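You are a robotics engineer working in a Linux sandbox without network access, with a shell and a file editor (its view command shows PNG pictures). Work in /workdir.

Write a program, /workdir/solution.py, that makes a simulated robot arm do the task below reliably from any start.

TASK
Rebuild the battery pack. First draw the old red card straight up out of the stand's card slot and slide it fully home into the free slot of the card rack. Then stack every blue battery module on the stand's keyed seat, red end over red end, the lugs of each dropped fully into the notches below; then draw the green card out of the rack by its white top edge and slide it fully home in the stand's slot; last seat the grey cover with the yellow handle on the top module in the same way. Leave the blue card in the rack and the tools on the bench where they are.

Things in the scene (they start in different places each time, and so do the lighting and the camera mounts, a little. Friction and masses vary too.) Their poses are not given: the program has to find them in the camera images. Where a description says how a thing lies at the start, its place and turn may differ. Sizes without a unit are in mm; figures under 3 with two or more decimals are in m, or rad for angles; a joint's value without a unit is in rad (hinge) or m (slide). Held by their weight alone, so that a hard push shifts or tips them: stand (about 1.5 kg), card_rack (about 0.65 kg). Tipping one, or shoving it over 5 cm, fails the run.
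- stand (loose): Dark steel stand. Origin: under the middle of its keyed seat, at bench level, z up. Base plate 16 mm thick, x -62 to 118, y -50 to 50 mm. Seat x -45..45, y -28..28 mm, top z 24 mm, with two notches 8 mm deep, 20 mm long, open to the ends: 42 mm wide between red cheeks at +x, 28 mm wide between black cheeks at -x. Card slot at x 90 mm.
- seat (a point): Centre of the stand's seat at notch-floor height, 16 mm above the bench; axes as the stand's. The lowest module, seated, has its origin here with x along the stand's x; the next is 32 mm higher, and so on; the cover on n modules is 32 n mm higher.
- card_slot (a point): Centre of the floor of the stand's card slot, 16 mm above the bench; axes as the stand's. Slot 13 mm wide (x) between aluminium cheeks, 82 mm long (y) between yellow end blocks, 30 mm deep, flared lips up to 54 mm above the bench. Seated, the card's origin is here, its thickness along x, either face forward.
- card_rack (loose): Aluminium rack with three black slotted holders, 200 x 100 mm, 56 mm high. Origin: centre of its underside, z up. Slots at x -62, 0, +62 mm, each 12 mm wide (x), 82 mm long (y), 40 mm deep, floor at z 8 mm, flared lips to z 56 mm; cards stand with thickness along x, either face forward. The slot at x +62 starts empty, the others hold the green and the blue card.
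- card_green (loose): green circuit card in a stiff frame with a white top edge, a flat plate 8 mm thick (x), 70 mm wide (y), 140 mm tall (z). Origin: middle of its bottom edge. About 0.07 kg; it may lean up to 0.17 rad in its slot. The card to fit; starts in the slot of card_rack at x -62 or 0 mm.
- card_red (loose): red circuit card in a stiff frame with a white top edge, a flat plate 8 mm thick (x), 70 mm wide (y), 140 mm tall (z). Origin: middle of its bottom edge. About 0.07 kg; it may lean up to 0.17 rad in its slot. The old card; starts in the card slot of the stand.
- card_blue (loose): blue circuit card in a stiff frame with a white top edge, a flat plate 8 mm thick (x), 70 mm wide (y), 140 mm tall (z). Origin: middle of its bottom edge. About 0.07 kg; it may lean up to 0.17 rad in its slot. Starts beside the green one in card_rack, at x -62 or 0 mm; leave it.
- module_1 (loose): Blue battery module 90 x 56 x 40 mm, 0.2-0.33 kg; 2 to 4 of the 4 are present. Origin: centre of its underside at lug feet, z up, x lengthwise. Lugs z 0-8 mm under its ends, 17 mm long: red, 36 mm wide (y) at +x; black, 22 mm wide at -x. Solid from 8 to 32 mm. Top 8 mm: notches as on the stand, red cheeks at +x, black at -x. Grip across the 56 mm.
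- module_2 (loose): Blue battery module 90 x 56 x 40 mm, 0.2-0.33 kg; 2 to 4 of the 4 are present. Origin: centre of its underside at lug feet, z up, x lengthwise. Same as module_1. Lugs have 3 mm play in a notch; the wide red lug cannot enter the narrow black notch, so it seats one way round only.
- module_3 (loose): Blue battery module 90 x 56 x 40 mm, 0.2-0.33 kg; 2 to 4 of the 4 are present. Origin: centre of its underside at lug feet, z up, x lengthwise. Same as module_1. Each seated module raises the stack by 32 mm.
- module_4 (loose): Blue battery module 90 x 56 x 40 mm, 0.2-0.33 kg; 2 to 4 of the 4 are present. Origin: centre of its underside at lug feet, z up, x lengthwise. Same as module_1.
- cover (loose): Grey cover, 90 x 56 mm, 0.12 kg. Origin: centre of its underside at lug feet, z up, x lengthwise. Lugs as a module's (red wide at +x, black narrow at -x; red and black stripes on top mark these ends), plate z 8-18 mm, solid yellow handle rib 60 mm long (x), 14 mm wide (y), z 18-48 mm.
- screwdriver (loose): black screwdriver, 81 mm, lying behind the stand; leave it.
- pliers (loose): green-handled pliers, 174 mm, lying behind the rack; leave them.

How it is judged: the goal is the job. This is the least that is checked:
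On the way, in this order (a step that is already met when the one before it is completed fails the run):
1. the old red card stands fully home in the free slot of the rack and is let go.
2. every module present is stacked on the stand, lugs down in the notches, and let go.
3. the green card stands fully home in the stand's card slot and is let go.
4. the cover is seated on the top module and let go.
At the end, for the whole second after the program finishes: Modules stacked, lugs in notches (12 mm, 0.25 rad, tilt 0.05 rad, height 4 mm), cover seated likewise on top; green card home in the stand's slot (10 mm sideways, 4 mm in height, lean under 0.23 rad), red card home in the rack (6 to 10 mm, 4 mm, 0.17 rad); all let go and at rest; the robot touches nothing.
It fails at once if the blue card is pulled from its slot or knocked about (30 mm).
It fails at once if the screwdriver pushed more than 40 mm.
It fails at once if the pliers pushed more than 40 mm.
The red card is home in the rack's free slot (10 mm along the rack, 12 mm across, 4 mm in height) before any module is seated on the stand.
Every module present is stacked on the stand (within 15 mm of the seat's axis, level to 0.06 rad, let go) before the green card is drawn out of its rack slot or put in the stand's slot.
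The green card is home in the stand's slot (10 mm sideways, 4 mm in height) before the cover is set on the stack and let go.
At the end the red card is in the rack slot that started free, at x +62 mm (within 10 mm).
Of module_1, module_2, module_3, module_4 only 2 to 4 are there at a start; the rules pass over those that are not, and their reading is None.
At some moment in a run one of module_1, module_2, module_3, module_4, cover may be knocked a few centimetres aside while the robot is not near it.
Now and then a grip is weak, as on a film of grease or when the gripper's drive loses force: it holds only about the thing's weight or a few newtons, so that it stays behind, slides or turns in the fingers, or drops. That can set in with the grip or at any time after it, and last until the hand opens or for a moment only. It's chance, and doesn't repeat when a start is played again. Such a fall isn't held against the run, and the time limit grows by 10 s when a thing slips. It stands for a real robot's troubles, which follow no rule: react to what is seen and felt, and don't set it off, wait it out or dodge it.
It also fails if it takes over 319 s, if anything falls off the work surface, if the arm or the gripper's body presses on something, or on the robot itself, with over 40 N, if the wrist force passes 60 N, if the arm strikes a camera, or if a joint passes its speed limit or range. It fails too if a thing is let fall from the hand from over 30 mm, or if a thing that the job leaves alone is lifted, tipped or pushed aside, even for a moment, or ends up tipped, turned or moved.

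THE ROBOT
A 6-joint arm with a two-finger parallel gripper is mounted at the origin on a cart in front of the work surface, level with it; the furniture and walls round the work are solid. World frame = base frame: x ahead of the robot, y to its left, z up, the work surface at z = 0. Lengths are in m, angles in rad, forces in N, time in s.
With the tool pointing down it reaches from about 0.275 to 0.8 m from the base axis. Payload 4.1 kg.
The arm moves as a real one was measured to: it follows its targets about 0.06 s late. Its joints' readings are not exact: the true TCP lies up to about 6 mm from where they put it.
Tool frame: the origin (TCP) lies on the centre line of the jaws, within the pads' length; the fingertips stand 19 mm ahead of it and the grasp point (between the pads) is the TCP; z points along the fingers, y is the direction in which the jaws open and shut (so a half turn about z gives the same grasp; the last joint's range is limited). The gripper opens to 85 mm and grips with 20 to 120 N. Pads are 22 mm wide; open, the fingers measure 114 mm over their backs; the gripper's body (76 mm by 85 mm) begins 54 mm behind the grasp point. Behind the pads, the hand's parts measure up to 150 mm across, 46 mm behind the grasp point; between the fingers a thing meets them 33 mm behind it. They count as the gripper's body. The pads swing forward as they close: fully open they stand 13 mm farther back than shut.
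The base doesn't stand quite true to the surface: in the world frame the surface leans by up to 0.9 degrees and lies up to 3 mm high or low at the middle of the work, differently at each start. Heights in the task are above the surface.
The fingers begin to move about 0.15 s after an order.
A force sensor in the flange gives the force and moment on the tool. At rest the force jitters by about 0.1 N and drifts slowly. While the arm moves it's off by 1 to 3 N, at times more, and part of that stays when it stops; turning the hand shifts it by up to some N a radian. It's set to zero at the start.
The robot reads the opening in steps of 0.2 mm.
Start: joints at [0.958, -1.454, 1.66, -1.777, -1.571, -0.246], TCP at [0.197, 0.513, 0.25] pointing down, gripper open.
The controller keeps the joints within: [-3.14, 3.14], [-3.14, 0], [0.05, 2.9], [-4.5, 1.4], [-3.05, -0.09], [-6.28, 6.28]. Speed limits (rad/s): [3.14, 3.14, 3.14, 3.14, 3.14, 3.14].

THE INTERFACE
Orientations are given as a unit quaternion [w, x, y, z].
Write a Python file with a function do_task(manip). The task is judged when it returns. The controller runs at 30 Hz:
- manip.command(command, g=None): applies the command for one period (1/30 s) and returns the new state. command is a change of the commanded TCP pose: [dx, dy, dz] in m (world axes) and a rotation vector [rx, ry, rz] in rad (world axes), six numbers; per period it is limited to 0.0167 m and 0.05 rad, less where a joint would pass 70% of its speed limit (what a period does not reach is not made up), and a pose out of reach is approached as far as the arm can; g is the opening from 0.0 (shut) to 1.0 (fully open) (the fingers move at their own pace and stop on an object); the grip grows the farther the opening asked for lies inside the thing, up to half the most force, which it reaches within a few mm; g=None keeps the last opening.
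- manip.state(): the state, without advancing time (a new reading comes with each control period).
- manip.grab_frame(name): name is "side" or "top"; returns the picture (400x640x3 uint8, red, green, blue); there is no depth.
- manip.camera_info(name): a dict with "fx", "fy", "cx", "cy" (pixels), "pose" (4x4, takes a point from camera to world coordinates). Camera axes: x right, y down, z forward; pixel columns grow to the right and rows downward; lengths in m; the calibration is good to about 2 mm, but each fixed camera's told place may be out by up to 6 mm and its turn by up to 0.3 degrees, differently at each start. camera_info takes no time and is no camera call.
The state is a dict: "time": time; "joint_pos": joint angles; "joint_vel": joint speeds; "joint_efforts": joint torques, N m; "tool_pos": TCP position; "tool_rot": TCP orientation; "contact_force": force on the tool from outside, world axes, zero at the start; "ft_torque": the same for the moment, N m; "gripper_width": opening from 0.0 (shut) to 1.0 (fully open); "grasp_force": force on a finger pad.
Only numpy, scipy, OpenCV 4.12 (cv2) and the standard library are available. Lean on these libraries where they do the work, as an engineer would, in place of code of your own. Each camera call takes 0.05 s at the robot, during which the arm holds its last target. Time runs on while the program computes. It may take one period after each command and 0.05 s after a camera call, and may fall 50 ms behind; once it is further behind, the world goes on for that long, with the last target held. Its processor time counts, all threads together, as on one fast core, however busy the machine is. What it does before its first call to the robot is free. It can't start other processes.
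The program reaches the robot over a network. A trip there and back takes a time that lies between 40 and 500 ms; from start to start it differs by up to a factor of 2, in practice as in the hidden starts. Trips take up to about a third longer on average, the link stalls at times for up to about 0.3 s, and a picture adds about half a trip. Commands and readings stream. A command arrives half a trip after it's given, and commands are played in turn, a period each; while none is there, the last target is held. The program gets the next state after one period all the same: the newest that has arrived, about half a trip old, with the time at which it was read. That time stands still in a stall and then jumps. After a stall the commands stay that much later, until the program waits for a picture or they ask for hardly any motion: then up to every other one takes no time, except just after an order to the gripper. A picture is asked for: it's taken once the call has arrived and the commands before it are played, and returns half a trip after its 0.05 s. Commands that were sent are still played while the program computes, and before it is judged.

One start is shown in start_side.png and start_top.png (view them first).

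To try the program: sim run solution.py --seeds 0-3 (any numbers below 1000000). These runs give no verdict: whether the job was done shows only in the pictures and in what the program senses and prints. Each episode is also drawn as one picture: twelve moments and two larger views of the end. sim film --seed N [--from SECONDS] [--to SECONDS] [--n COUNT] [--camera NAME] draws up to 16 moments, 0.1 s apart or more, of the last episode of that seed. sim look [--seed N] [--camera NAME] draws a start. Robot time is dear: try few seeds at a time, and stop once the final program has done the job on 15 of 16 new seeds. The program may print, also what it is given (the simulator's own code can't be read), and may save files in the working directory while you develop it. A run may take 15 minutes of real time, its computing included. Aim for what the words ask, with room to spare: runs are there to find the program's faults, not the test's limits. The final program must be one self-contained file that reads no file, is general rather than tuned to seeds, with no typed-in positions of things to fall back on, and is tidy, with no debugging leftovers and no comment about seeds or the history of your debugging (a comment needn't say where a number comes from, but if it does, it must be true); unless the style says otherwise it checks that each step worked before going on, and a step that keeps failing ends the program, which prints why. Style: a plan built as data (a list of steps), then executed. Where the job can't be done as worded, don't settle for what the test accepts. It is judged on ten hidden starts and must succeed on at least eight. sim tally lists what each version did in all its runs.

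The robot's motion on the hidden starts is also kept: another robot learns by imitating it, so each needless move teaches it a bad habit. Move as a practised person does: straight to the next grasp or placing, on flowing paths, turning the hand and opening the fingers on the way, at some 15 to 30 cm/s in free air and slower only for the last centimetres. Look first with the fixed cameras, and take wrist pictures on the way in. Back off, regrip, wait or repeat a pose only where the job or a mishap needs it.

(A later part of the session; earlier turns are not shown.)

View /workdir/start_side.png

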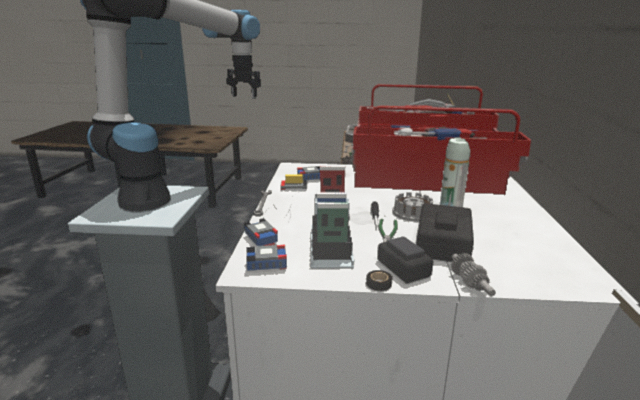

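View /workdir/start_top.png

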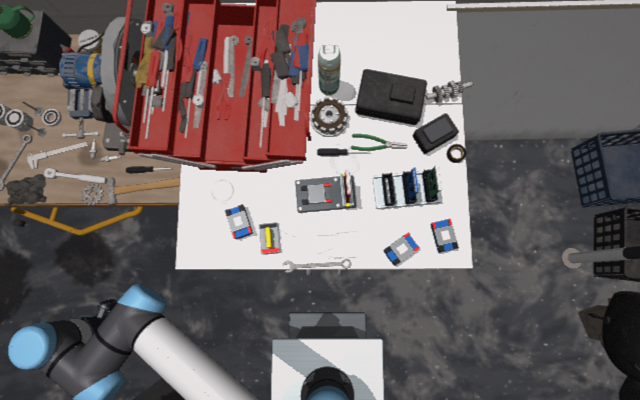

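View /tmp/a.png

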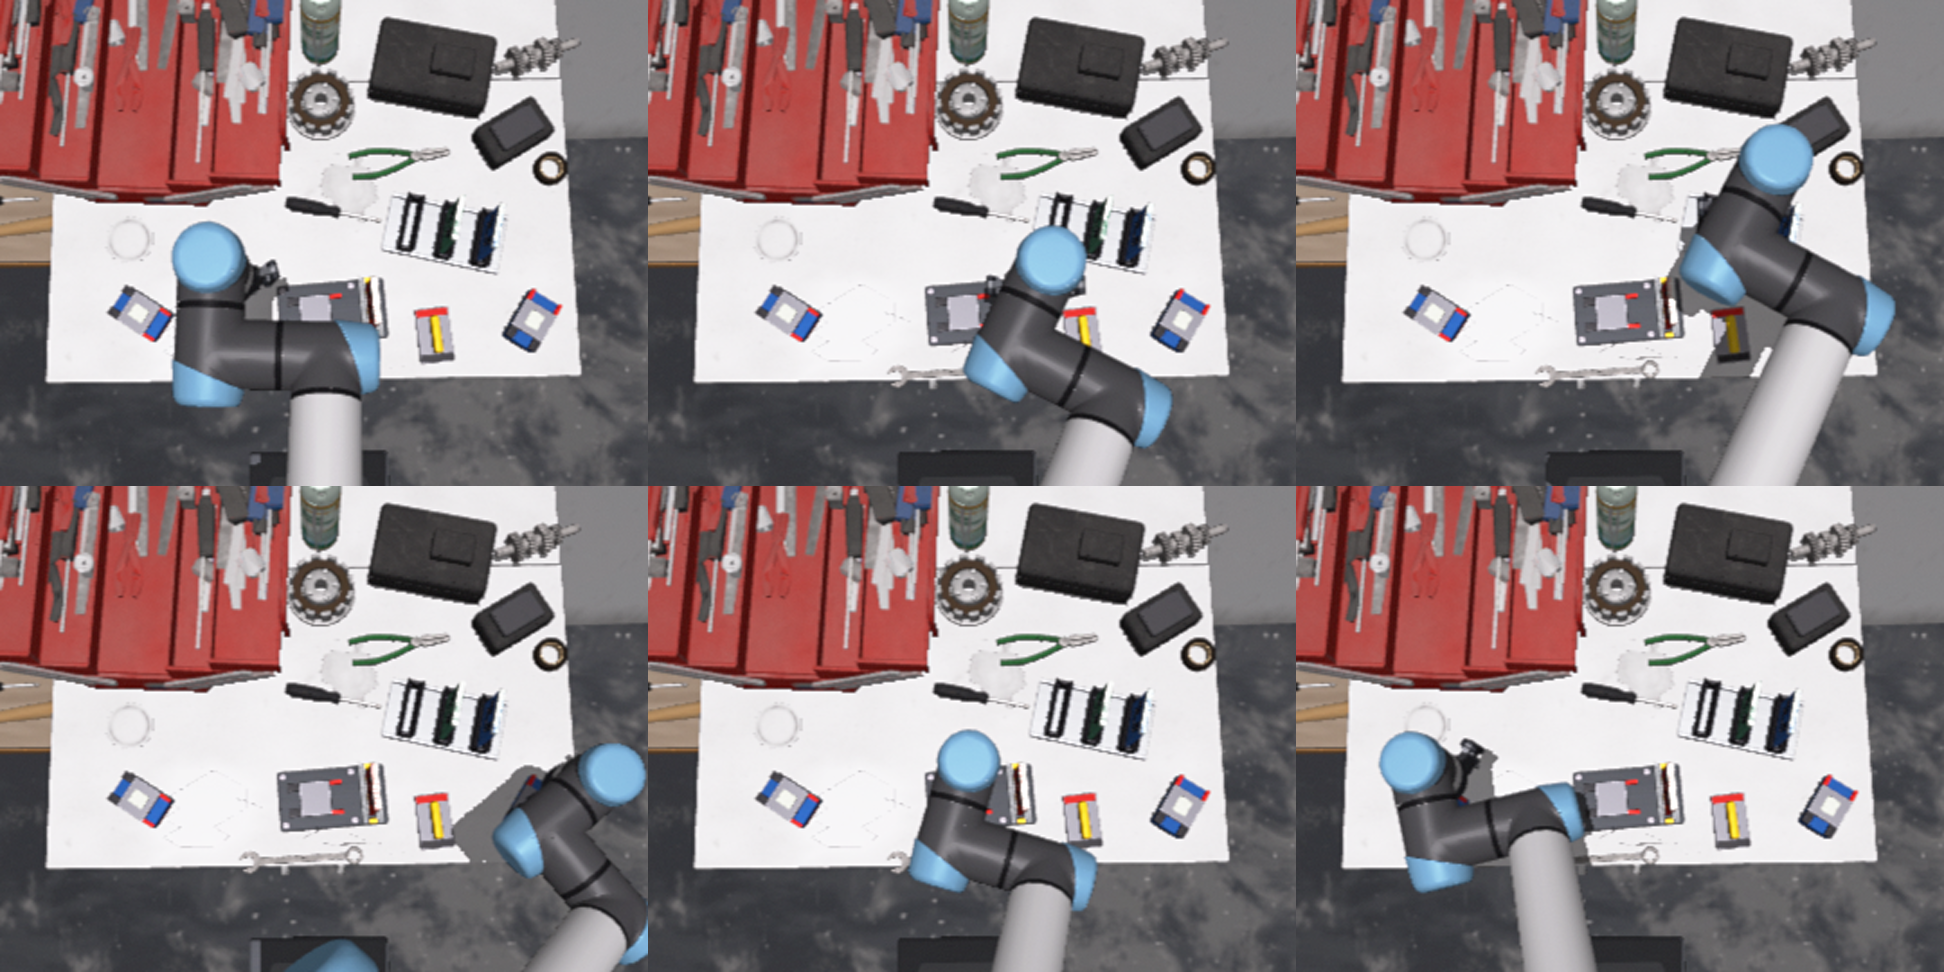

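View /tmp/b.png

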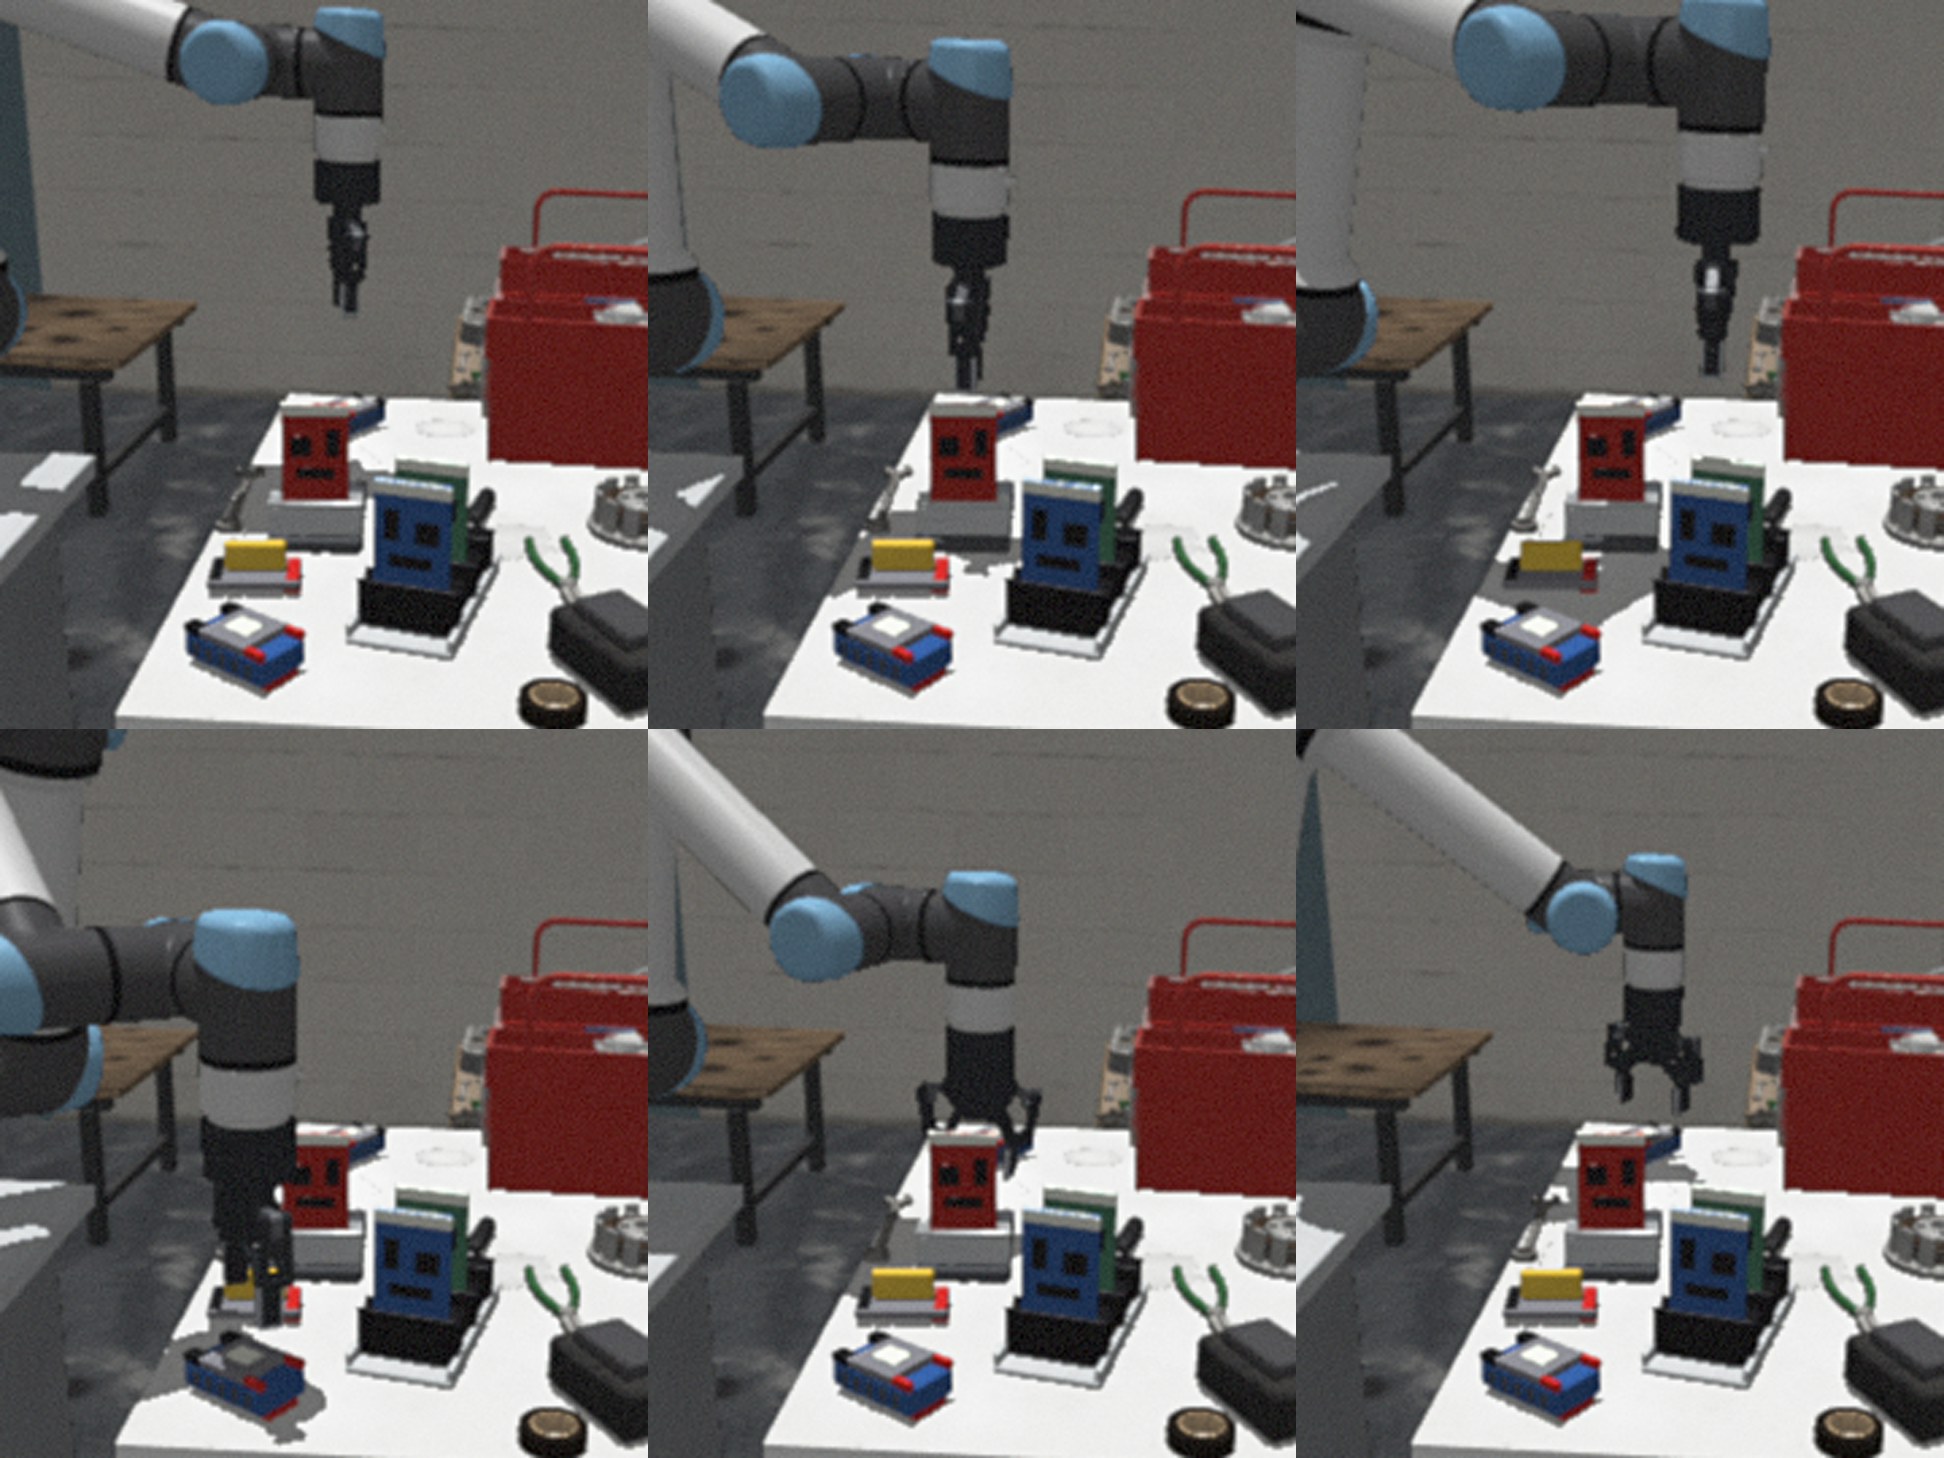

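```bash
cd /workdir; python3 - <<'E'
import pickle,cv2,numpy as np
D=[pickle.load(open(f'/workdir/data/s{i}.pkl','rb')) for i in range(16)]
for i in [0,3,6,10,11,13,15]:
    im=D[i]['top'][0]
    f=im.astype(float)
    b=f[...,2]-np.maximum(f[...,0],f[...,1]); r=f[...,0]-np.maximum(f[...,1],f[...,2]); y=np.minimum(f[...,0],f[...,1])-f[...,2]
    roi=(slice(185,270),slice(185,465))
    print(i,np.median(f[roi],axis=(0,1)),np.sort(b[roi].ravel())[[-20,-100]],np.sort(r[roi].ravel())[[-20,-100]],np.sort(y[roi].ravel())[[-20,-60]], f[roi].min())
d=pickle.load(open('/workdir/data/explore.pkl','rb'))
S=d['shots']
a=cv2.resize(S[2][1][25:175,250:330,::-1],None,fx=8,fy=8,interpolation=cv2.INTER_NEAREST)
b=cv2.resize(S[5][1][65:215,250:330,::-1],None,fx=8,fy=8,interpolation=cv2.INTER_NEAREST)
c=cv2.resize(S[2][0][170:320,330:410,::-1],None,fx=8,fy=8,interpolation=cv2.INTER_NEAREST)
cv2.imwrite('/tmp/a.png',np.hstack([a,b,c]))
print(S[2][0][204,350:400]); print(S[2][1][90,268:312])
for s in S: print(s[2]['joint_pos'],s[2]['tool_pos'])
E
```

View /tmp/a.png

```text
0 [237. 235. 234.] [88. 86.] [196. 173.] [210. 194.] 2.0
3 [239. 237. 238.] [91. 85.] [186. 150.] [178. 164.] 7.0
6 [230. 223. 222.] [74. 73.] [157. 137.] [157. 143.] 47.0
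10 [239. 235. 235.] [87. 79.] [157. 131.] [171. 163.] 23.0
11 [232. 230. 230.] [80. 79.] [180. 125.] [235. 215.] 0.0
13 [236. 236. 236.] [70. 68.] [161. 136.] [161. 148.] 54.0
15 [241. 236. 234.] [80. 75.] [153. 134.] [155. 139.] 54.0
[[243 241 243]
 [243 243 244]
 [236 233 235]
 [172 169 173]
 [ 76  88 101]
 [ 64  92 114]
 [ 82 115 142]
 [100 142 174]
 [116 163 200]
 [125 176 217]
 [140 193 228]
 [152 205 235]
 [153 206 236]
 [151 205 236]
 [153 206 236]
 [153 206 236]
 [152 206 236]
 [152 205 236]
 [152 205 236]
 [151 204 235]
 [152 205 235]
 [151 204 235]
 [152 205 235]
 [153 206 236]
 [150 204 235]
 [151 204 235]
 [152 205 235]
 [151 203 235]
 [151 204 235]
 [150 202 235]
 [152 205 236]
 [150 203 235]
 [150 203 235]
 [151 203 235]
 [151 204 235]
 [151 204 235]
 [151 203 234]
 [150 202 234]
 [144 197 231]
 [133 187 224]
 [124 174 214]
 [114 161 198]
 [112 153 186]
 [166 180 197]
 [208 207 212]
 [196 194 199]
 [164 165 169]
 [115 115 119]
 [102 101 104]
 [174 173 179]]
[[109 106 103]
 [109 107 101]
 [104 103  97]
 [108 104 101]
 [102 100  96]
 [ 95  93  90]
 [ 90  89  88]
 [ 99 100  97]
 [109 103 105]
 [115 113 111]
 [115 116 113]
 [112 112 112]
 [115 113 112]
 [114 119 115]
 [114 114 111]
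 [117 115 117]
 [117 118 118]
 [112 113 110]
 [116 117 115]
 [110 110 108]
 [116 115 113]
 [117 117 113]
 [113 109 110]
 [115 114 113]
 [110 112 110]
 [109 110 109]
 [111 112 112]
 [113 113 113]
 [106 105 105]
 [111 107 108]
 [108 108 108]
 [112 110 106]
 [104 104 102]
 [105 106 106]
 [ 96  96  93]
 [ 83  82  80]
 [ 99  97  95]
 [103 104 100]
 [103 100  96]
 [102  99  96]
 [105 103 100]
 [103 100  98]
 [104 103  99]
 [107 105 104]]
[ 0.957888 -1.4535    1.659996 -1.777308 -1.570836 -0.24612 ] [0.19724423 0.51339772 0.25030886]
[-0.029904 -1.591968  1.885716 -1.864584 -1.570812 -0.329892] [0.47001962 0.11999629 0.22000837]
[-0.47298  -1.5834    1.958328 -1.9458   -1.570836 -0.473004] [ 0.47003119 -0.09001046  0.19002124]
[-0.517008 -1.336908  1.573872 -1.807764 -1.570836 -0.51708 ] [ 0.57002858 -0.16998077  0.23000572]
[-0.89832  -1.256124  1.86042  -2.175108 -1.5708   -1.398276] [ 0.45000103 -0.35000744  0.09000546]
[-0.28914  -1.472376  2.136276 -2.234688 -1.570764 -1.8591  ] [ 4.70005440e-01 -3.65289047e-06  8.99947191e-02]
[ 0.234384 -1.335324  1.968288 -2.203764 -1.57086  -0.765588] [0.47001114 0.24997595 0.08998961]
```

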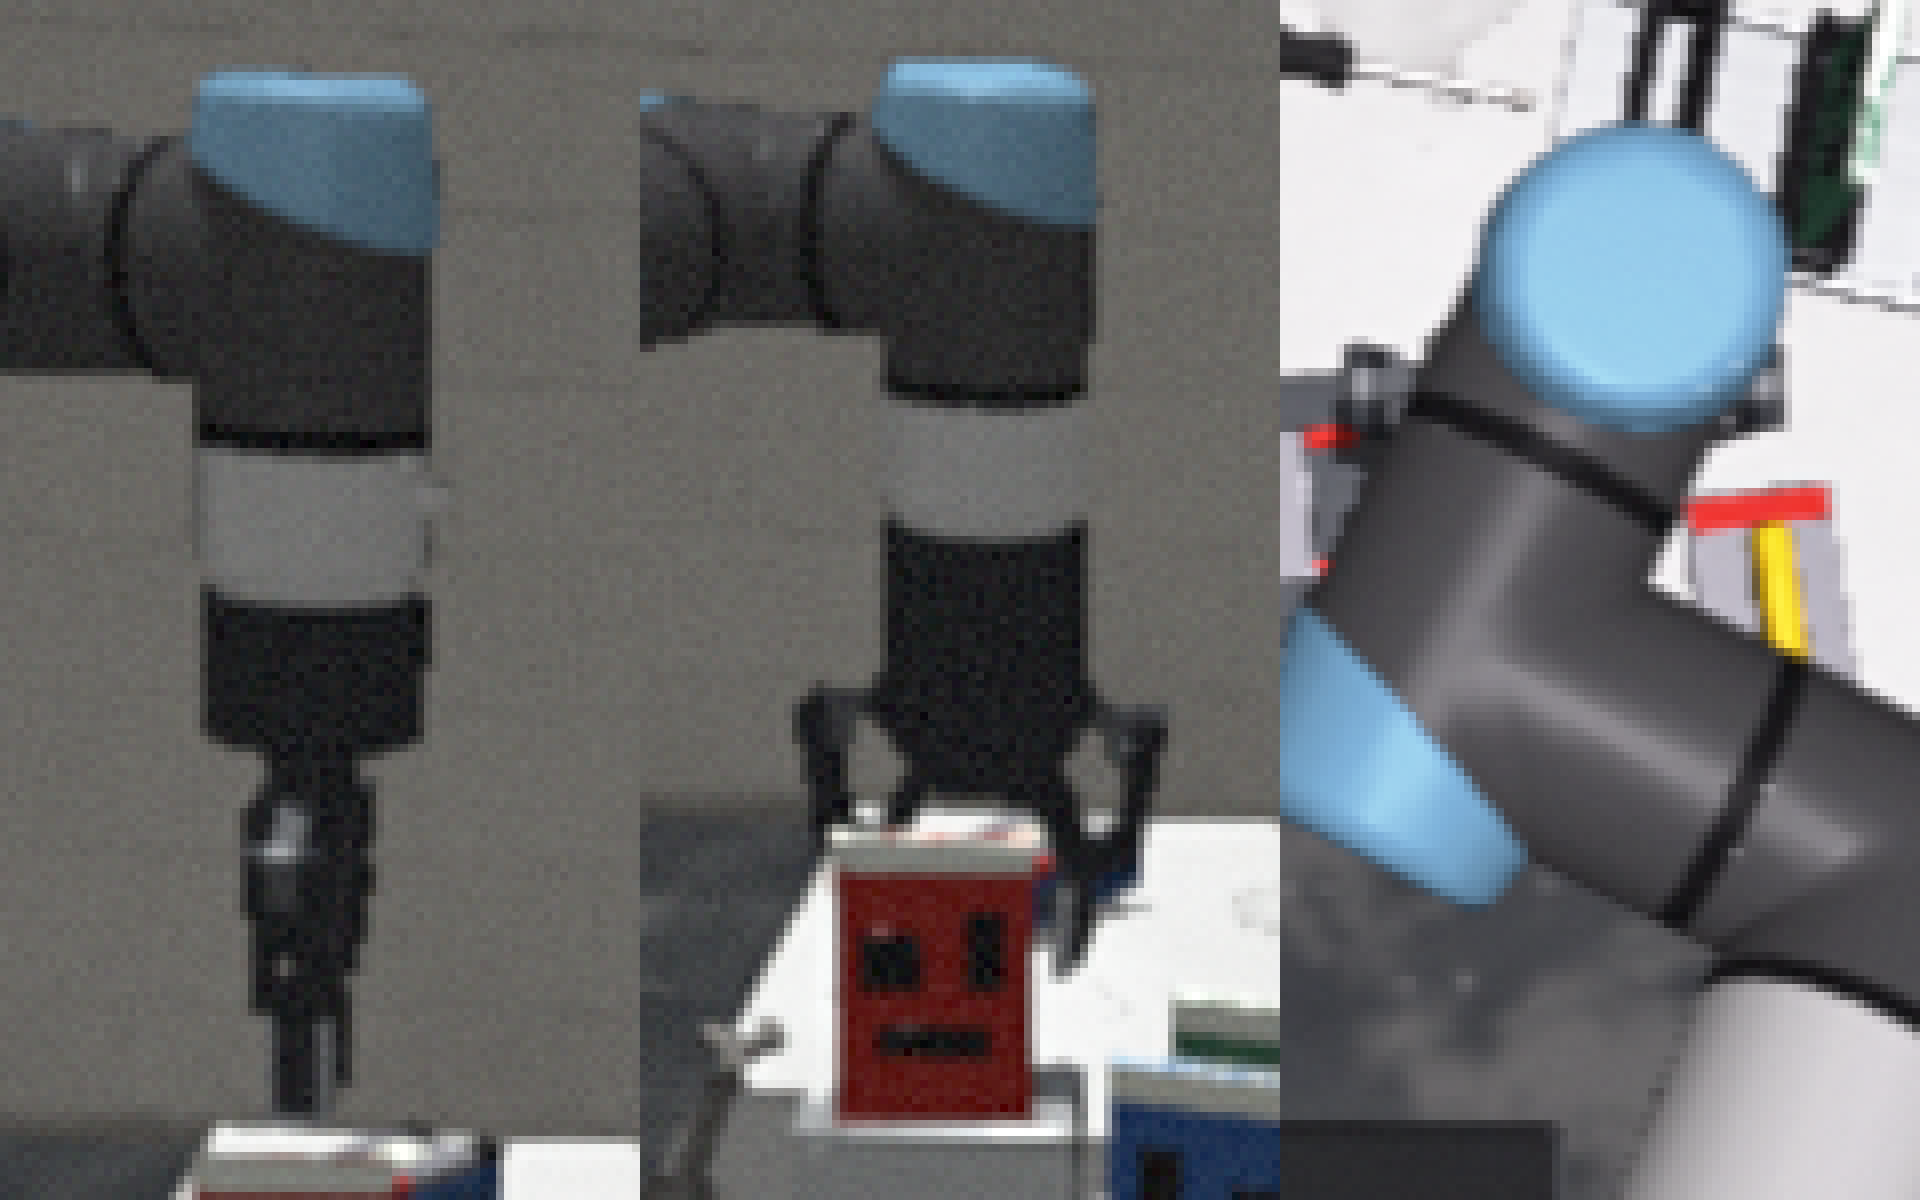

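```bash
cd /workdir; cat > dev/vis.py <<'E'
import cv2
import numpy as np
from scipy.spatial.transform import Rotation

MM = 1e-3

def transform(pos=(0, 0, 0), rotvec=(0, 0, 0)):
    T = np.eye(4)
    T[:3, :3] = cv2.Rodrigues(np.asarray(rotvec, float))[0]
    T[:3, 3] = pos
    return T

def apply(T, points):
    return np.asarray(points, float) @ T[:3, :3].T + T[:3, 3]

def wrap(a, period=2*np.pi):
    return (a + period/2) % period - period/2

PAINT = dict(bench=(235,235,235), red=(240,50,50), black=(60,60,64), blue=(48,98,188), grey=(160,162,172),
             white=(240,240,235), yellow=(245,225,45), steel=(92,96,104), alu=(215,220,225), lip=(180,185,190), holder=(25,25,27),
             card_red=(170,40,40), card_green=(50,130,80), card_blue=(45,90,180))

class Model:
    CORNERS = np.array([[i, j, k] for i in (0, 1) for j in (2, 3) for k in (4, 5)])
    FACES = np.array([[0,1,3,2],[4,5,7,6],[0,1,5,4],[2,3,7,6],[0,2,6,4],[1,3,7,5]])
    def __init__(self, boxes):
        self.bounds = np.array([b[:6] for b in boxes], float) * MM
        self.corners = self.bounds[:, self.CORNERS]
        paints = sorted({b[6] for b in boxes})
        self.paint = [paints.index(b[6]) for b in boxes]
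        self.colours = np.array([np.array(PAINT[p]) * (1 if f == 5 else .5) for p in paints for f in range(6)], np.float32)

    def polygons(self, T, camera):
        eye = T[:3, :3].T @ (camera.pose[:3, 3] - T[:3, 3])
        pixels = camera.project(apply(T, self.corners))
        outside = (np.repeat(eye, 2) - self.bounds) * np.tile([-1, 1], 3)
        gap = np.maximum(outside, 0).sum(1)
        order = np.lexsort((-gap, self.bounds[:, 4]))
        quads = pixels[:, self.FACES][order]
        labels = (6 * np.array(self.paint)[:, None] + np.arange(6))[order]
        facing = outside[order] > 0
        return quads[facing], labels[facing]

def pair(x0, x1, y0, y1, z0, z1, paint):
    return [(x0, x1, y0, y1, z0, z1, paint), (x0, x1, -y1, -y0, z0, z1, paint)]

def keyed_top(z):
    return [(-25, 25, -28, 28, z, z + 8, 'grey'), *pair(25, 45, 21, 28, z, z + 8, 'red'), *pair(-45, -25, 14, 28, z, z + 8, 'black')]

def slot(x, half, wall, z0, z1, z2, flare, length, paint, lip, end):
    boxes = pair(x - half, x + half, 41, length, z0, z1, end)
    for s in (-1, 1):
        boxes.append((*sorted((x + s * half, x + s * wall)), -length, length, z0, z1, paint))
        boxes.append((*sorted((x + s * (half+1), x + s * flare)), -length, length, z1, z2, lip))
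    return boxes

LUGS = [(28, 45, -18, 18, 0, 8, 'red'), (-45, -28, -11, 11, 0, 8, 'black')]
MODULE = Model([*LUGS, (-45, 45, -28, 28, 8, 32, 'blue'), *keyed_top(32), (-14, 14, -13, 13, 40, 40.4, 'white')])
COVER = Model([*LUGS, (-45, 45, -28, 28, 8, 18, 'grey'), (31, 45, -28, 28, 18, 18.4, 'red'), (-45, -31, -28, 28, 18, 18.4, 'black'), (-30, 30, -7, 7, 18.1, 48, 'yellow')])
STAND = Model([(-62, 118, -50, 50, 0, 16, 'steel'), *keyed_top(16), *pair(-58,-49,36.5,45.5,16,18,'white'), *pair(55.5,64.5,36.5,45.5,16,18,'white'),
               *slot(90, 6.5, 14, 16, 46, 54, 16, 49, 'lip', 'lip', 'yellow')])
RACK = Model([(-100, 100, -50, 50, 0, 8, 'alu'), *pair(-100,100,46,50,8,20,'alu'), *[b for x in (-62, 0, 62) for b in slot(x, 6, 12, 8, 48, 56, 14, 45, 'holder', 'holder', 'holder')]])
def card_model(paint, z0):
    return Model([(-4, 4, -35, 35, z0, 126, paint), (-4, 4, -35, 35, 126, 140, 'white')])
CARDS = {c: card_model('card_' + c, 42) for c in ('red', 'green', 'blue')}

class Camera:
    def __init__(self, K, pose):
        self.K, self.pose = K, pose
    def project(self, points):
        c = (np.asarray(points) - self.pose[:3, 3]) @ self.pose[:3, :3]
        return c[..., :2] / c[..., 2:] * np.diag(self.K)[:2] + self.K[:2, 2]
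    def hit(self, pixel, plane, height):
        ray = self.pose[:3, :3] @ np.r_[(pixel - self.K[:2, 2]) / np.diag(self.K)[:2], 1]
        eye, n = self.pose[:3, 3], plane[:3, 2]
        return eye + ray * (height + n @ (plane[:3, 3] - eye)) / (n @ ray)

def camera_from(i):
    return Camera(np.array([[i['fx'], 0, i['cx']], [0, i['fy'], i['cy']], [0, 0, 1]]), np.array(i['pose']))

FINE = 4
def paint_labels(parts, camera, corner, size):
    canvas = np.zeros((size[1] * FINE, size[0] * FINE), np.uint8)
    first = 1
    for model, T in parts:
        quads, labels = model.polygons(T, camera)
        quads = np.rint(((quads - corner + .5) * FINE - .5) * 16).astype(np.int32)
        for q, l in zip(quads, labels):
            cv2.fillConvexPoly(canvas, q, int(first + l), cv2.LINE_8, 4)
        first += len(model.colours)
    return canvas

def blur(a, s):
    return cv2.GaussianBlur(a, (0, 0), s)

def fit(image, camera, build, x, steps, hidden=None, iters=8, debug=None):
    x, steps = np.array(x, float), np.array(steps, float)
    parts = build(x)
    px = np.vstack([camera.project(apply(T, m.corners)).reshape(-1, 2) for m, T in parts])
    lo = np.maximum(np.floor(px.min(0)) - 6, 0).astype(int)
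    hi = np.minimum(np.ceil(px.max(0)) + 7, image.shape[1::-1]).astype(int)
    size = tuple(hi - lo)
    window = np.s_[lo[1]:hi[1], lo[0]:hi[0]]
    seen = blur(image[window].astype(np.float32), .6).reshape(-1, 3)
    free = np.ones(len(seen)) if hidden is None else (hidden[window] == 0).ravel()
    nominal = np.vstack([PAINT['bench'], *[m.colours for m, _ in parts]]).astype(np.float32)
    def shade(labels, colours):
        lut = np.zeros((256, 1, 3), np.uint8); lut[:len(colours), 0] = np.clip(colours, 0, 255)
        fine = cv2.LUT(cv2.merge([labels] * 3), lut)
        return blur(cv2.resize(fine, size, interpolation=cv2.INTER_AREA).astype(np.float32), .75).reshape(-1, 3)
    cell = (np.arange(size[1] * FINE)[:, None] // FINE) * size[0] + np.arange(size[0] * FINE) // FINE
    robust = np.ones(len(seen))
    for it in range(iters):
        labels = paint_labels(build(x), camera, lo, size)
        used = np.flatnonzero(np.bincount(labels.ravel()))
        index = np.zeros(256, int); index[used] = np.arange(len(used))
        share = np.bincount((cell * len(used) + index[labels]).ravel(), minlength=len(seen) * len(used)).astype(np.float32) / FINE ** 2
        share = blur(share.reshape(size[1], size[0], -1), .75).reshape(len(seen), -1)
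        inside = 1 - share[:, 0]
        near = cv2.dilate((inside > .5).astype(np.uint8).reshape(size[::-1]), np.ones((5, 5), np.uint8)).ravel()
        base = free * near * (.25 + .75 * inside ** 4)
        w = base * robust
        prior = nominal[used]
        A = share * w[:, None].astype(np.float32)
        colours = nominal.copy()
        colours[used] = np.linalg.solve(A.T @ share + .05 * np.eye(len(used)), A.T @ seen + .05 * prior)
        error = seen - share @ colours[used]
        e = np.linalg.norm(error, axis=1)
        robust = 1 / (1 + (e / max(20, 2.5*np.median(e[base > 0]))) ** 2)
        w = base * robust
        J = np.stack([(shade(paint_labels(build(x + d), camera, lo, size), colours) - shade(paint_labels(build(x - d), camera, lo, size), colours)) / 2
                      for d in np.diag(steps)], -1)
        H = np.einsum('p,pci,pcj->ij', w, J, J, optimize=True)
        step = np.linalg.solve(H + 2000 * np.eye(len(x)), np.einsum('p,pci,pc->i', w, J, error, optimize=True))
        x += np.clip(step*1.2, -2, 2) * steps
        if np.abs(step).max() < .08: break
    a, b = [(c - np.average(c, 0, base)) * np.sqrt(base)[:, None] for c in (opponent(seen), opponent(share @ prior))]
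    match = (a * b).sum() / np.sqrt((a * a).sum() * (b * b).sum())
    if debug is not None:
        debug.append([z.reshape(size[1], size[0], 3) for z in (seen, share @ colours[used], 128+2*error*(base>0)[:,None])])
    return x, match, it+1, np.sqrt(np.average(e**2,weights=base))

OPPONENT = np.array([[.2, .2, .2], [.7, -.7, 0], [-.4, -.4, .8]], np.float32)
def opponent(rgb):
    return rgb.astype(np.float32) @ OPPONENT.T

def template(model, yaw, cell):
    radius = int(np.linalg.norm(model.corners[..., :2], axis=-1).max() / cell) + 2
    far = 50.
    camera = Camera(np.array([[far / cell, 0, radius], [0, far / cell, radius], [0, 0, 1]]), transform((0, 0, far), (np.pi, 0, 0)))
    size = (2 * radius + 1,) * 2
    labels = paint_labels([(model, transform(rotvec=(0, 0, yaw)))], camera, 0, size)
    rgb = cv2.resize(np.vstack([PAINT['bench'], model.colours]).astype(np.float32)[labels], size, interpolation=cv2.INTER_AREA)
    mask = cv2.dilate((cv2.resize(labels, size, interpolation=cv2.INTER_AREA) > 0).astype(np.float32), np.ones((3, 3)))
    t = opponent(blur(rgb, .7))
    t = (t - t[mask > 0].mean(0)) * mask[..., None]
    return t / np.linalg.norm(t), mask
YAWS = np.arange(36) * np.pi / 18
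def search(image, camera, model, height, cell, count):
    x0, y0, nx, ny = .28, -.56, int(.46 / cell), int(1.12 / cell)
    grid = np.array([[0, 0], [nx, 0], [nx, ny], [0, ny]], np.float32)
    world = np.c_[x0 + grid[:, 0] * cell, y0 + (ny - grid[:, 1]) * cell, np.full(4, height)]
    H = cv2.getPerspectiveTransform(grid, camera.project(world).astype(np.float32))
    flat = opponent(cv2.warpPerspective(blur(image, .8), H, (nx, ny), flags=cv2.INTER_LINEAR | cv2.WARP_INVERSE_MAP))
    chans = cv2.split(flat); sq = (flat ** 2).sum(-1)
    scores = []
    for yaw in YAWS:
        t, mask = TEMPL[(id(model), yaw)]
        num = sum(cv2.filter2D(c, -1, t[..., k]) for k, c in enumerate(chans))
        if yaw < np.pi - 1e-6 or model is STAND:
            var = cv2.filter2D(sq, -1, mask) - sum(cv2.filter2D(c, -1, mask) ** 2 for c in chans) / mask.sum()
            VAR[round(yaw,3)] = var
        else: var = VAR[round(yaw-np.pi,3)]
        scores.append(num / np.sqrt(np.maximum(var, 100 * mask.sum())))
    scores = np.array(scores); best = scores.max(0); out = []
    for _ in range(count):
        r, c = np.unravel_index(best.argmax(), best.shape)
        out.append((best[r, c], x0 + c * cell, y0 + (ny - r) * cell, YAWS[scores[:, r, c].argmax()]))
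        cv2.circle(best, (int(c), int(r)), int(.045 / cell), -1, -1)
    return out
VAR={}
CELL={id(MODULE):.004,id(COVER):.004,id(STAND):.005,id(RACK):.005}
TEMPL = {(id(m), y): template(m, y, CELL[id(m)]) for m in (MODULE, COVER, STAND, RACK) for y in YAWS}
E
cat > dev/t1.py <<'E'
import pickle,time,sys
sys.path.insert(0,'/workdir/dev')
from vis import *
cv2.setNumThreads(1)
np.set_printoptions(precision=3,suppress=True,linewidth=200)
for i in range(16):
    d=pickle.load(open(f'/workdir/data/s{i}.pkl','rb')); cam=camera_from(d['top_info']); im=d['top'][0]
    print('seed',i)
    for n,m,h,c in [('mod',MODULE,.036,5),('cov',COVER,.025,2),('stand',STAND,.02,2),('rack',RACK,.04,2)]:
        t=time.process_time(); r=search(im,cam,m,h,CELL[id(m)],c)
        print('  ',n,round(time.process_time()-t,3),*[np.array(a).round(2) for a in r])
E
python3 dev/t1.py
```

```text
seed 0
   mod 0.315 [ 0.93  0.42 -0.34  5.41] [ 0.92  0.44 -0.22  5.59] [0.87 0.44 0.17 3.49] [0.86 0.46 0.35 5.06] [0.63 0.37 0.15 0.17]
   cov 0.307 [0.86 0.56 0.25 5.06] [0.51 0.62 0.5  4.89]
   stand 0.331 [ 0.86  0.54 -0.05  4.36] [ 0.51  0.52 -0.11  1.22]
   rack 0.298 [ 0.8   0.58 -0.31  1.57] [ 0.6   0.58 -0.37  1.57]
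seed 1
   mod 0.314 [0.96 0.43 0.16 5.59] [0.9  0.56 0.25 3.32] [ 0.84  0.46 -0.26  0.87] [0.57 0.48 0.11 2.44] [ 0.55  0.51 -0.21  3.84]
   cov 0.302 [0.9  0.42 0.32 5.41] [0.52 0.61 0.5  4.89]
   stand 0.334 [0.79 0.54 0.01 5.06] [ 0.53  0.55 -0.05  1.92]
   rack 0.304 [ 0.78  0.6  -0.3   1.4 ] [ 0.58  0.54 -0.01  1.92]
seed 2
   mod 0.304 [ 0.91  0.45 -0.25  3.84] [0.87 0.53 0.29 4.36] [0.8  0.44 0.36 5.76] [0.63 0.5  0.33 2.79] [ 0.53  0.53 -0.01  4.36]
   cov 0.305 [0.85 0.44 0.19 0.52] [0.51 0.62 0.5  4.89]
   stand 0.337 [ 0.81  0.53 -0.01  4.36] [ 0.54  0.5  -0.08  1.22]
   rack 0.299 [ 0.71  0.58 -0.29  1.22] [ 0.49  0.52 -0.04  1.22]
seed 3
   mod 0.309 [0.91 0.46 0.29 4.19] [ 0.85  0.44 -0.35  5.76] [0.59 0.42 0.23 1.05] [ 0.52  0.5  -0.4   2.44] [ 0.51  0.37 -0.33  0.  ]
   cov 0.31 [ 0.91  0.42 -0.2   0.17] [0.52 0.61 0.5  4.89]
   stand 0.345 [0.83 0.46 0.   4.71] [ 0.43  0.46 -0.48  3.14]
   rack 0.315 [ 0.8   0.59 -0.22  1.4 ] [ 0.57  0.6  -0.16  1.4 ]
seed 4
   mod 0.314 [0.92 0.42 0.17 4.89] [ 0.88  0.38 -0.36  4.54] [ 0.88  0.44 -0.22  5.06] [ 0.61  0.46 -0.29  1.92] [0.6  0.44 0.1  1.75]
   cov 0.32 [0.87 0.41 0.37 5.93] [0.52 0.6  0.52 4.89]
   stand 0.348 [0.86 0.53 0.05 4.36] [ 0.49  0.51 -0.01  1.22]
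   rack 0.31 [ 0.82  0.58 -0.24  1.4 ] [ 0.57  0.59 -0.18  1.4 ]
seed 5
   mod 0.317 [0.9  0.46 0.29 6.11] [ 0.88  0.41 -0.23  4.89] [ 0.63  0.42 -0.3   1.75] [0.61 0.53 0.28 2.97] [ 0.5   0.41 -0.16  1.57]
   cov 0.316 [0.93 0.47 0.14 4.71] [0.57 0.47 0.06 1.57]
   stand 0.331 [ 0.86  0.49 -0.02  4.54] [ 0.46  0.59 -0.33  1.22]
   rack 0.299 [ 0.83  0.6  -0.29  1.22] [ 0.56  0.48 -0.04  1.4 ]
seed 6
   mod 0.301 [ 0.95  0.43 -0.12  4.01] [0.91 0.49 0.26 0.52] [0.88 0.46 0.37 0.  ] [0.87 0.38 0.21 4.71] [0.59 0.55 0.3  3.67]
   cov 0.31 [ 0.93  0.42 -0.26  4.54] [0.51 0.6  0.53 4.89]
   stand 0.336 [0.8  0.54 0.06 4.54] [0.44 0.53 0.   1.4 ]
   rack 0.31 [ 0.81  0.62 -0.25  1.4 ] [ 0.52  0.64 -0.19  1.4 ]
seed 7
   mod 0.311 [0.94 0.5  0.21 3.14] [ 0.92  0.47 -0.19  4.54] [0.85 0.46 0.35 5.59] [ 0.8   0.44 -0.35  3.32] [ 0.63  0.37 -0.37  0.35]
   cov 0.311 [0.92 0.4  0.22 4.54] [0.51 0.61 0.5  4.89]
   stand 0.342 [0.87 0.49 0.03 4.54] [ 0.48  0.61 -0.23  4.89]
   rack 0.3 [ 0.77  0.6  -0.2   1.75] [ 0.56  0.6  -0.14  1.57]
seed 8
   mod 0.314 [0.86 0.42 0.29 4.71] [ 0.85  0.44 -0.35  3.32] [0.85 0.56 0.28 3.67] [ 0.68  0.37 -0.35  0.  ] [0.61 0.42 0.22 1.57]
   cov 0.322 [0.92 0.46 0.19 0.52] [0.51 0.6  0.52 4.89]
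   stand 0.345 [0.82 0.5  0.06 4.89] [ 0.44  0.58 -0.27  1.4 ]
   rack 0.301 [ 0.83  0.58 -0.23  1.4 ] [ 0.57  0.6  -0.17  1.4 ]
seed 9
   mod 0.308 [0.87 0.46 0.34 5.06] [ 0.83  0.44 -0.31  0.35] [0.58 0.48 0.28 1.92] [ 0.52  0.5  -0.27  3.84] [ 0.5   0.38 -0.32  0.  ]
   cov 0.311 [ 0.9   0.42 -0.16  4.54] [0.51 0.61 0.52 4.89]
   stand 0.347 [0.79 0.49 0.04 4.89] [ 0.49  0.58 -0.34  1.75]
   rack 0.304 [ 0.78  0.57 -0.3   1.75] [ 0.53  0.58 -0.37  1.57]
seed 10
   mod 0.311 [0.92 0.42 0.36 0.35] [0.91 0.53 0.25 4.36] [ 0.85  0.43 -0.23  3.49] [ 0.65  0.36 -0.25  0.17] [0.56 0.48 0.38 3.49]
   cov 0.312 [0.93 0.46 0.12 0.  ] [0.53 0.61 0.52 4.89]
   stand 0.34 [ 0.79  0.57 -0.01  4.36] [ 0.54  0.6  -0.35  1.75]
   rack 0.302 [ 0.74  0.6  -0.31  1.75] [ 0.59  0.6  -0.37  1.57]
seed 11
   mod 0.318 [0.87 0.46 0.24 4.71] [ 0.86  0.44 -0.18  0.  ] [ 0.85  0.42 -0.31  5.59] [ 0.64  0.48 -0.34  2.62] [ 0.54  0.52 -0.02  4.36]
   cov 0.308 [0.78 0.43 0.36 3.32] [0.49 0.6  0.5  4.89]
   stand 0.348 [ 0.81  0.52 -0.02  4.36] [ 0.49  0.5  -0.08  1.22]
   rack 0.314 [ 0.75  0.6  -0.3   1.4 ] [ 0.58  0.74 -0.01  0.  ]
seed 12
   mod 0.322 [0.93 0.48 0.24 3.14] [ 0.89  0.43 -0.18  6.11] [ 0.87  0.48 -0.36  4.89] [0.6  0.41 0.24 0.  ] [ 0.54  0.5  -0.2   2.79]
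   cov 0.323 [0.88 0.44 0.34 4.89] [0.52 0.61 0.52 4.89]
   stand 0.342 [0.81 0.48 0.08 4.54] [0.47 0.46 0.02 1.22]
   rack 0.3 [ 0.8   0.6  -0.23  1.4 ] [ 0.54  0.58 -0.29  1.4 ]
seed 13
   mod 0.309 [0.9  0.42 0.25 5.93] [0.86 0.49 0.38 6.11] [0.57 0.56 0.36 2.97] [0.55 0.48 0.23 2.79] [0.51 0.51 0.01 4.54]
   cov 0.31 [ 0.92  0.45 -0.21  5.59] [0.52 0.61 0.52 4.89]
   stand 0.336 [0.86 0.51 0.01 4.54] [ 0.48  0.5  -0.05  1.4 ]
   rack 0.298 [ 0.84  0.6  -0.3   1.22] [ 0.55  0.62 -0.24  1.22]
seed 14
   mod 0.304 [0.92 0.41 0.34 0.87] [0.9  0.56 0.24 6.11] [0.55 0.62 0.22 2.79] [0.48 0.46 0.39 3.84] [ 0.47  0.51 -0.04  4.89]
   cov 0.306 [0.92 0.43 0.18 3.67] [0.53 0.6  0.5  4.89]
   stand 0.331 [ 0.78  0.51 -0.04  5.06] [ 0.5   0.6  -0.34  1.75]
   rack 0.312 [ 0.78  0.58 -0.3   1.57] [ 0.59  0.59 -0.37  1.57]
seed 15
   mod 0.309 [0.9  0.52 0.3  3.67] [0.87 0.41 0.36 4.36] [ 0.84  0.41 -0.3   5.93] [ 0.59  0.48 -0.32  2.79] [0.57 0.45 0.27 0.52]
   cov 0.311 [ 0.91  0.39 -0.18  4.71] [0.52 0.6  0.52 4.89]
   stand 0.339 [0.81 0.52 0.02 4.36] [ 0.5   0.6  -0.34  1.4 ]
   rack 0.31 [ 0.82  0.6  -0.3   1.4 ] [ 0.49  0.61 -0.23  1.4 ]
```

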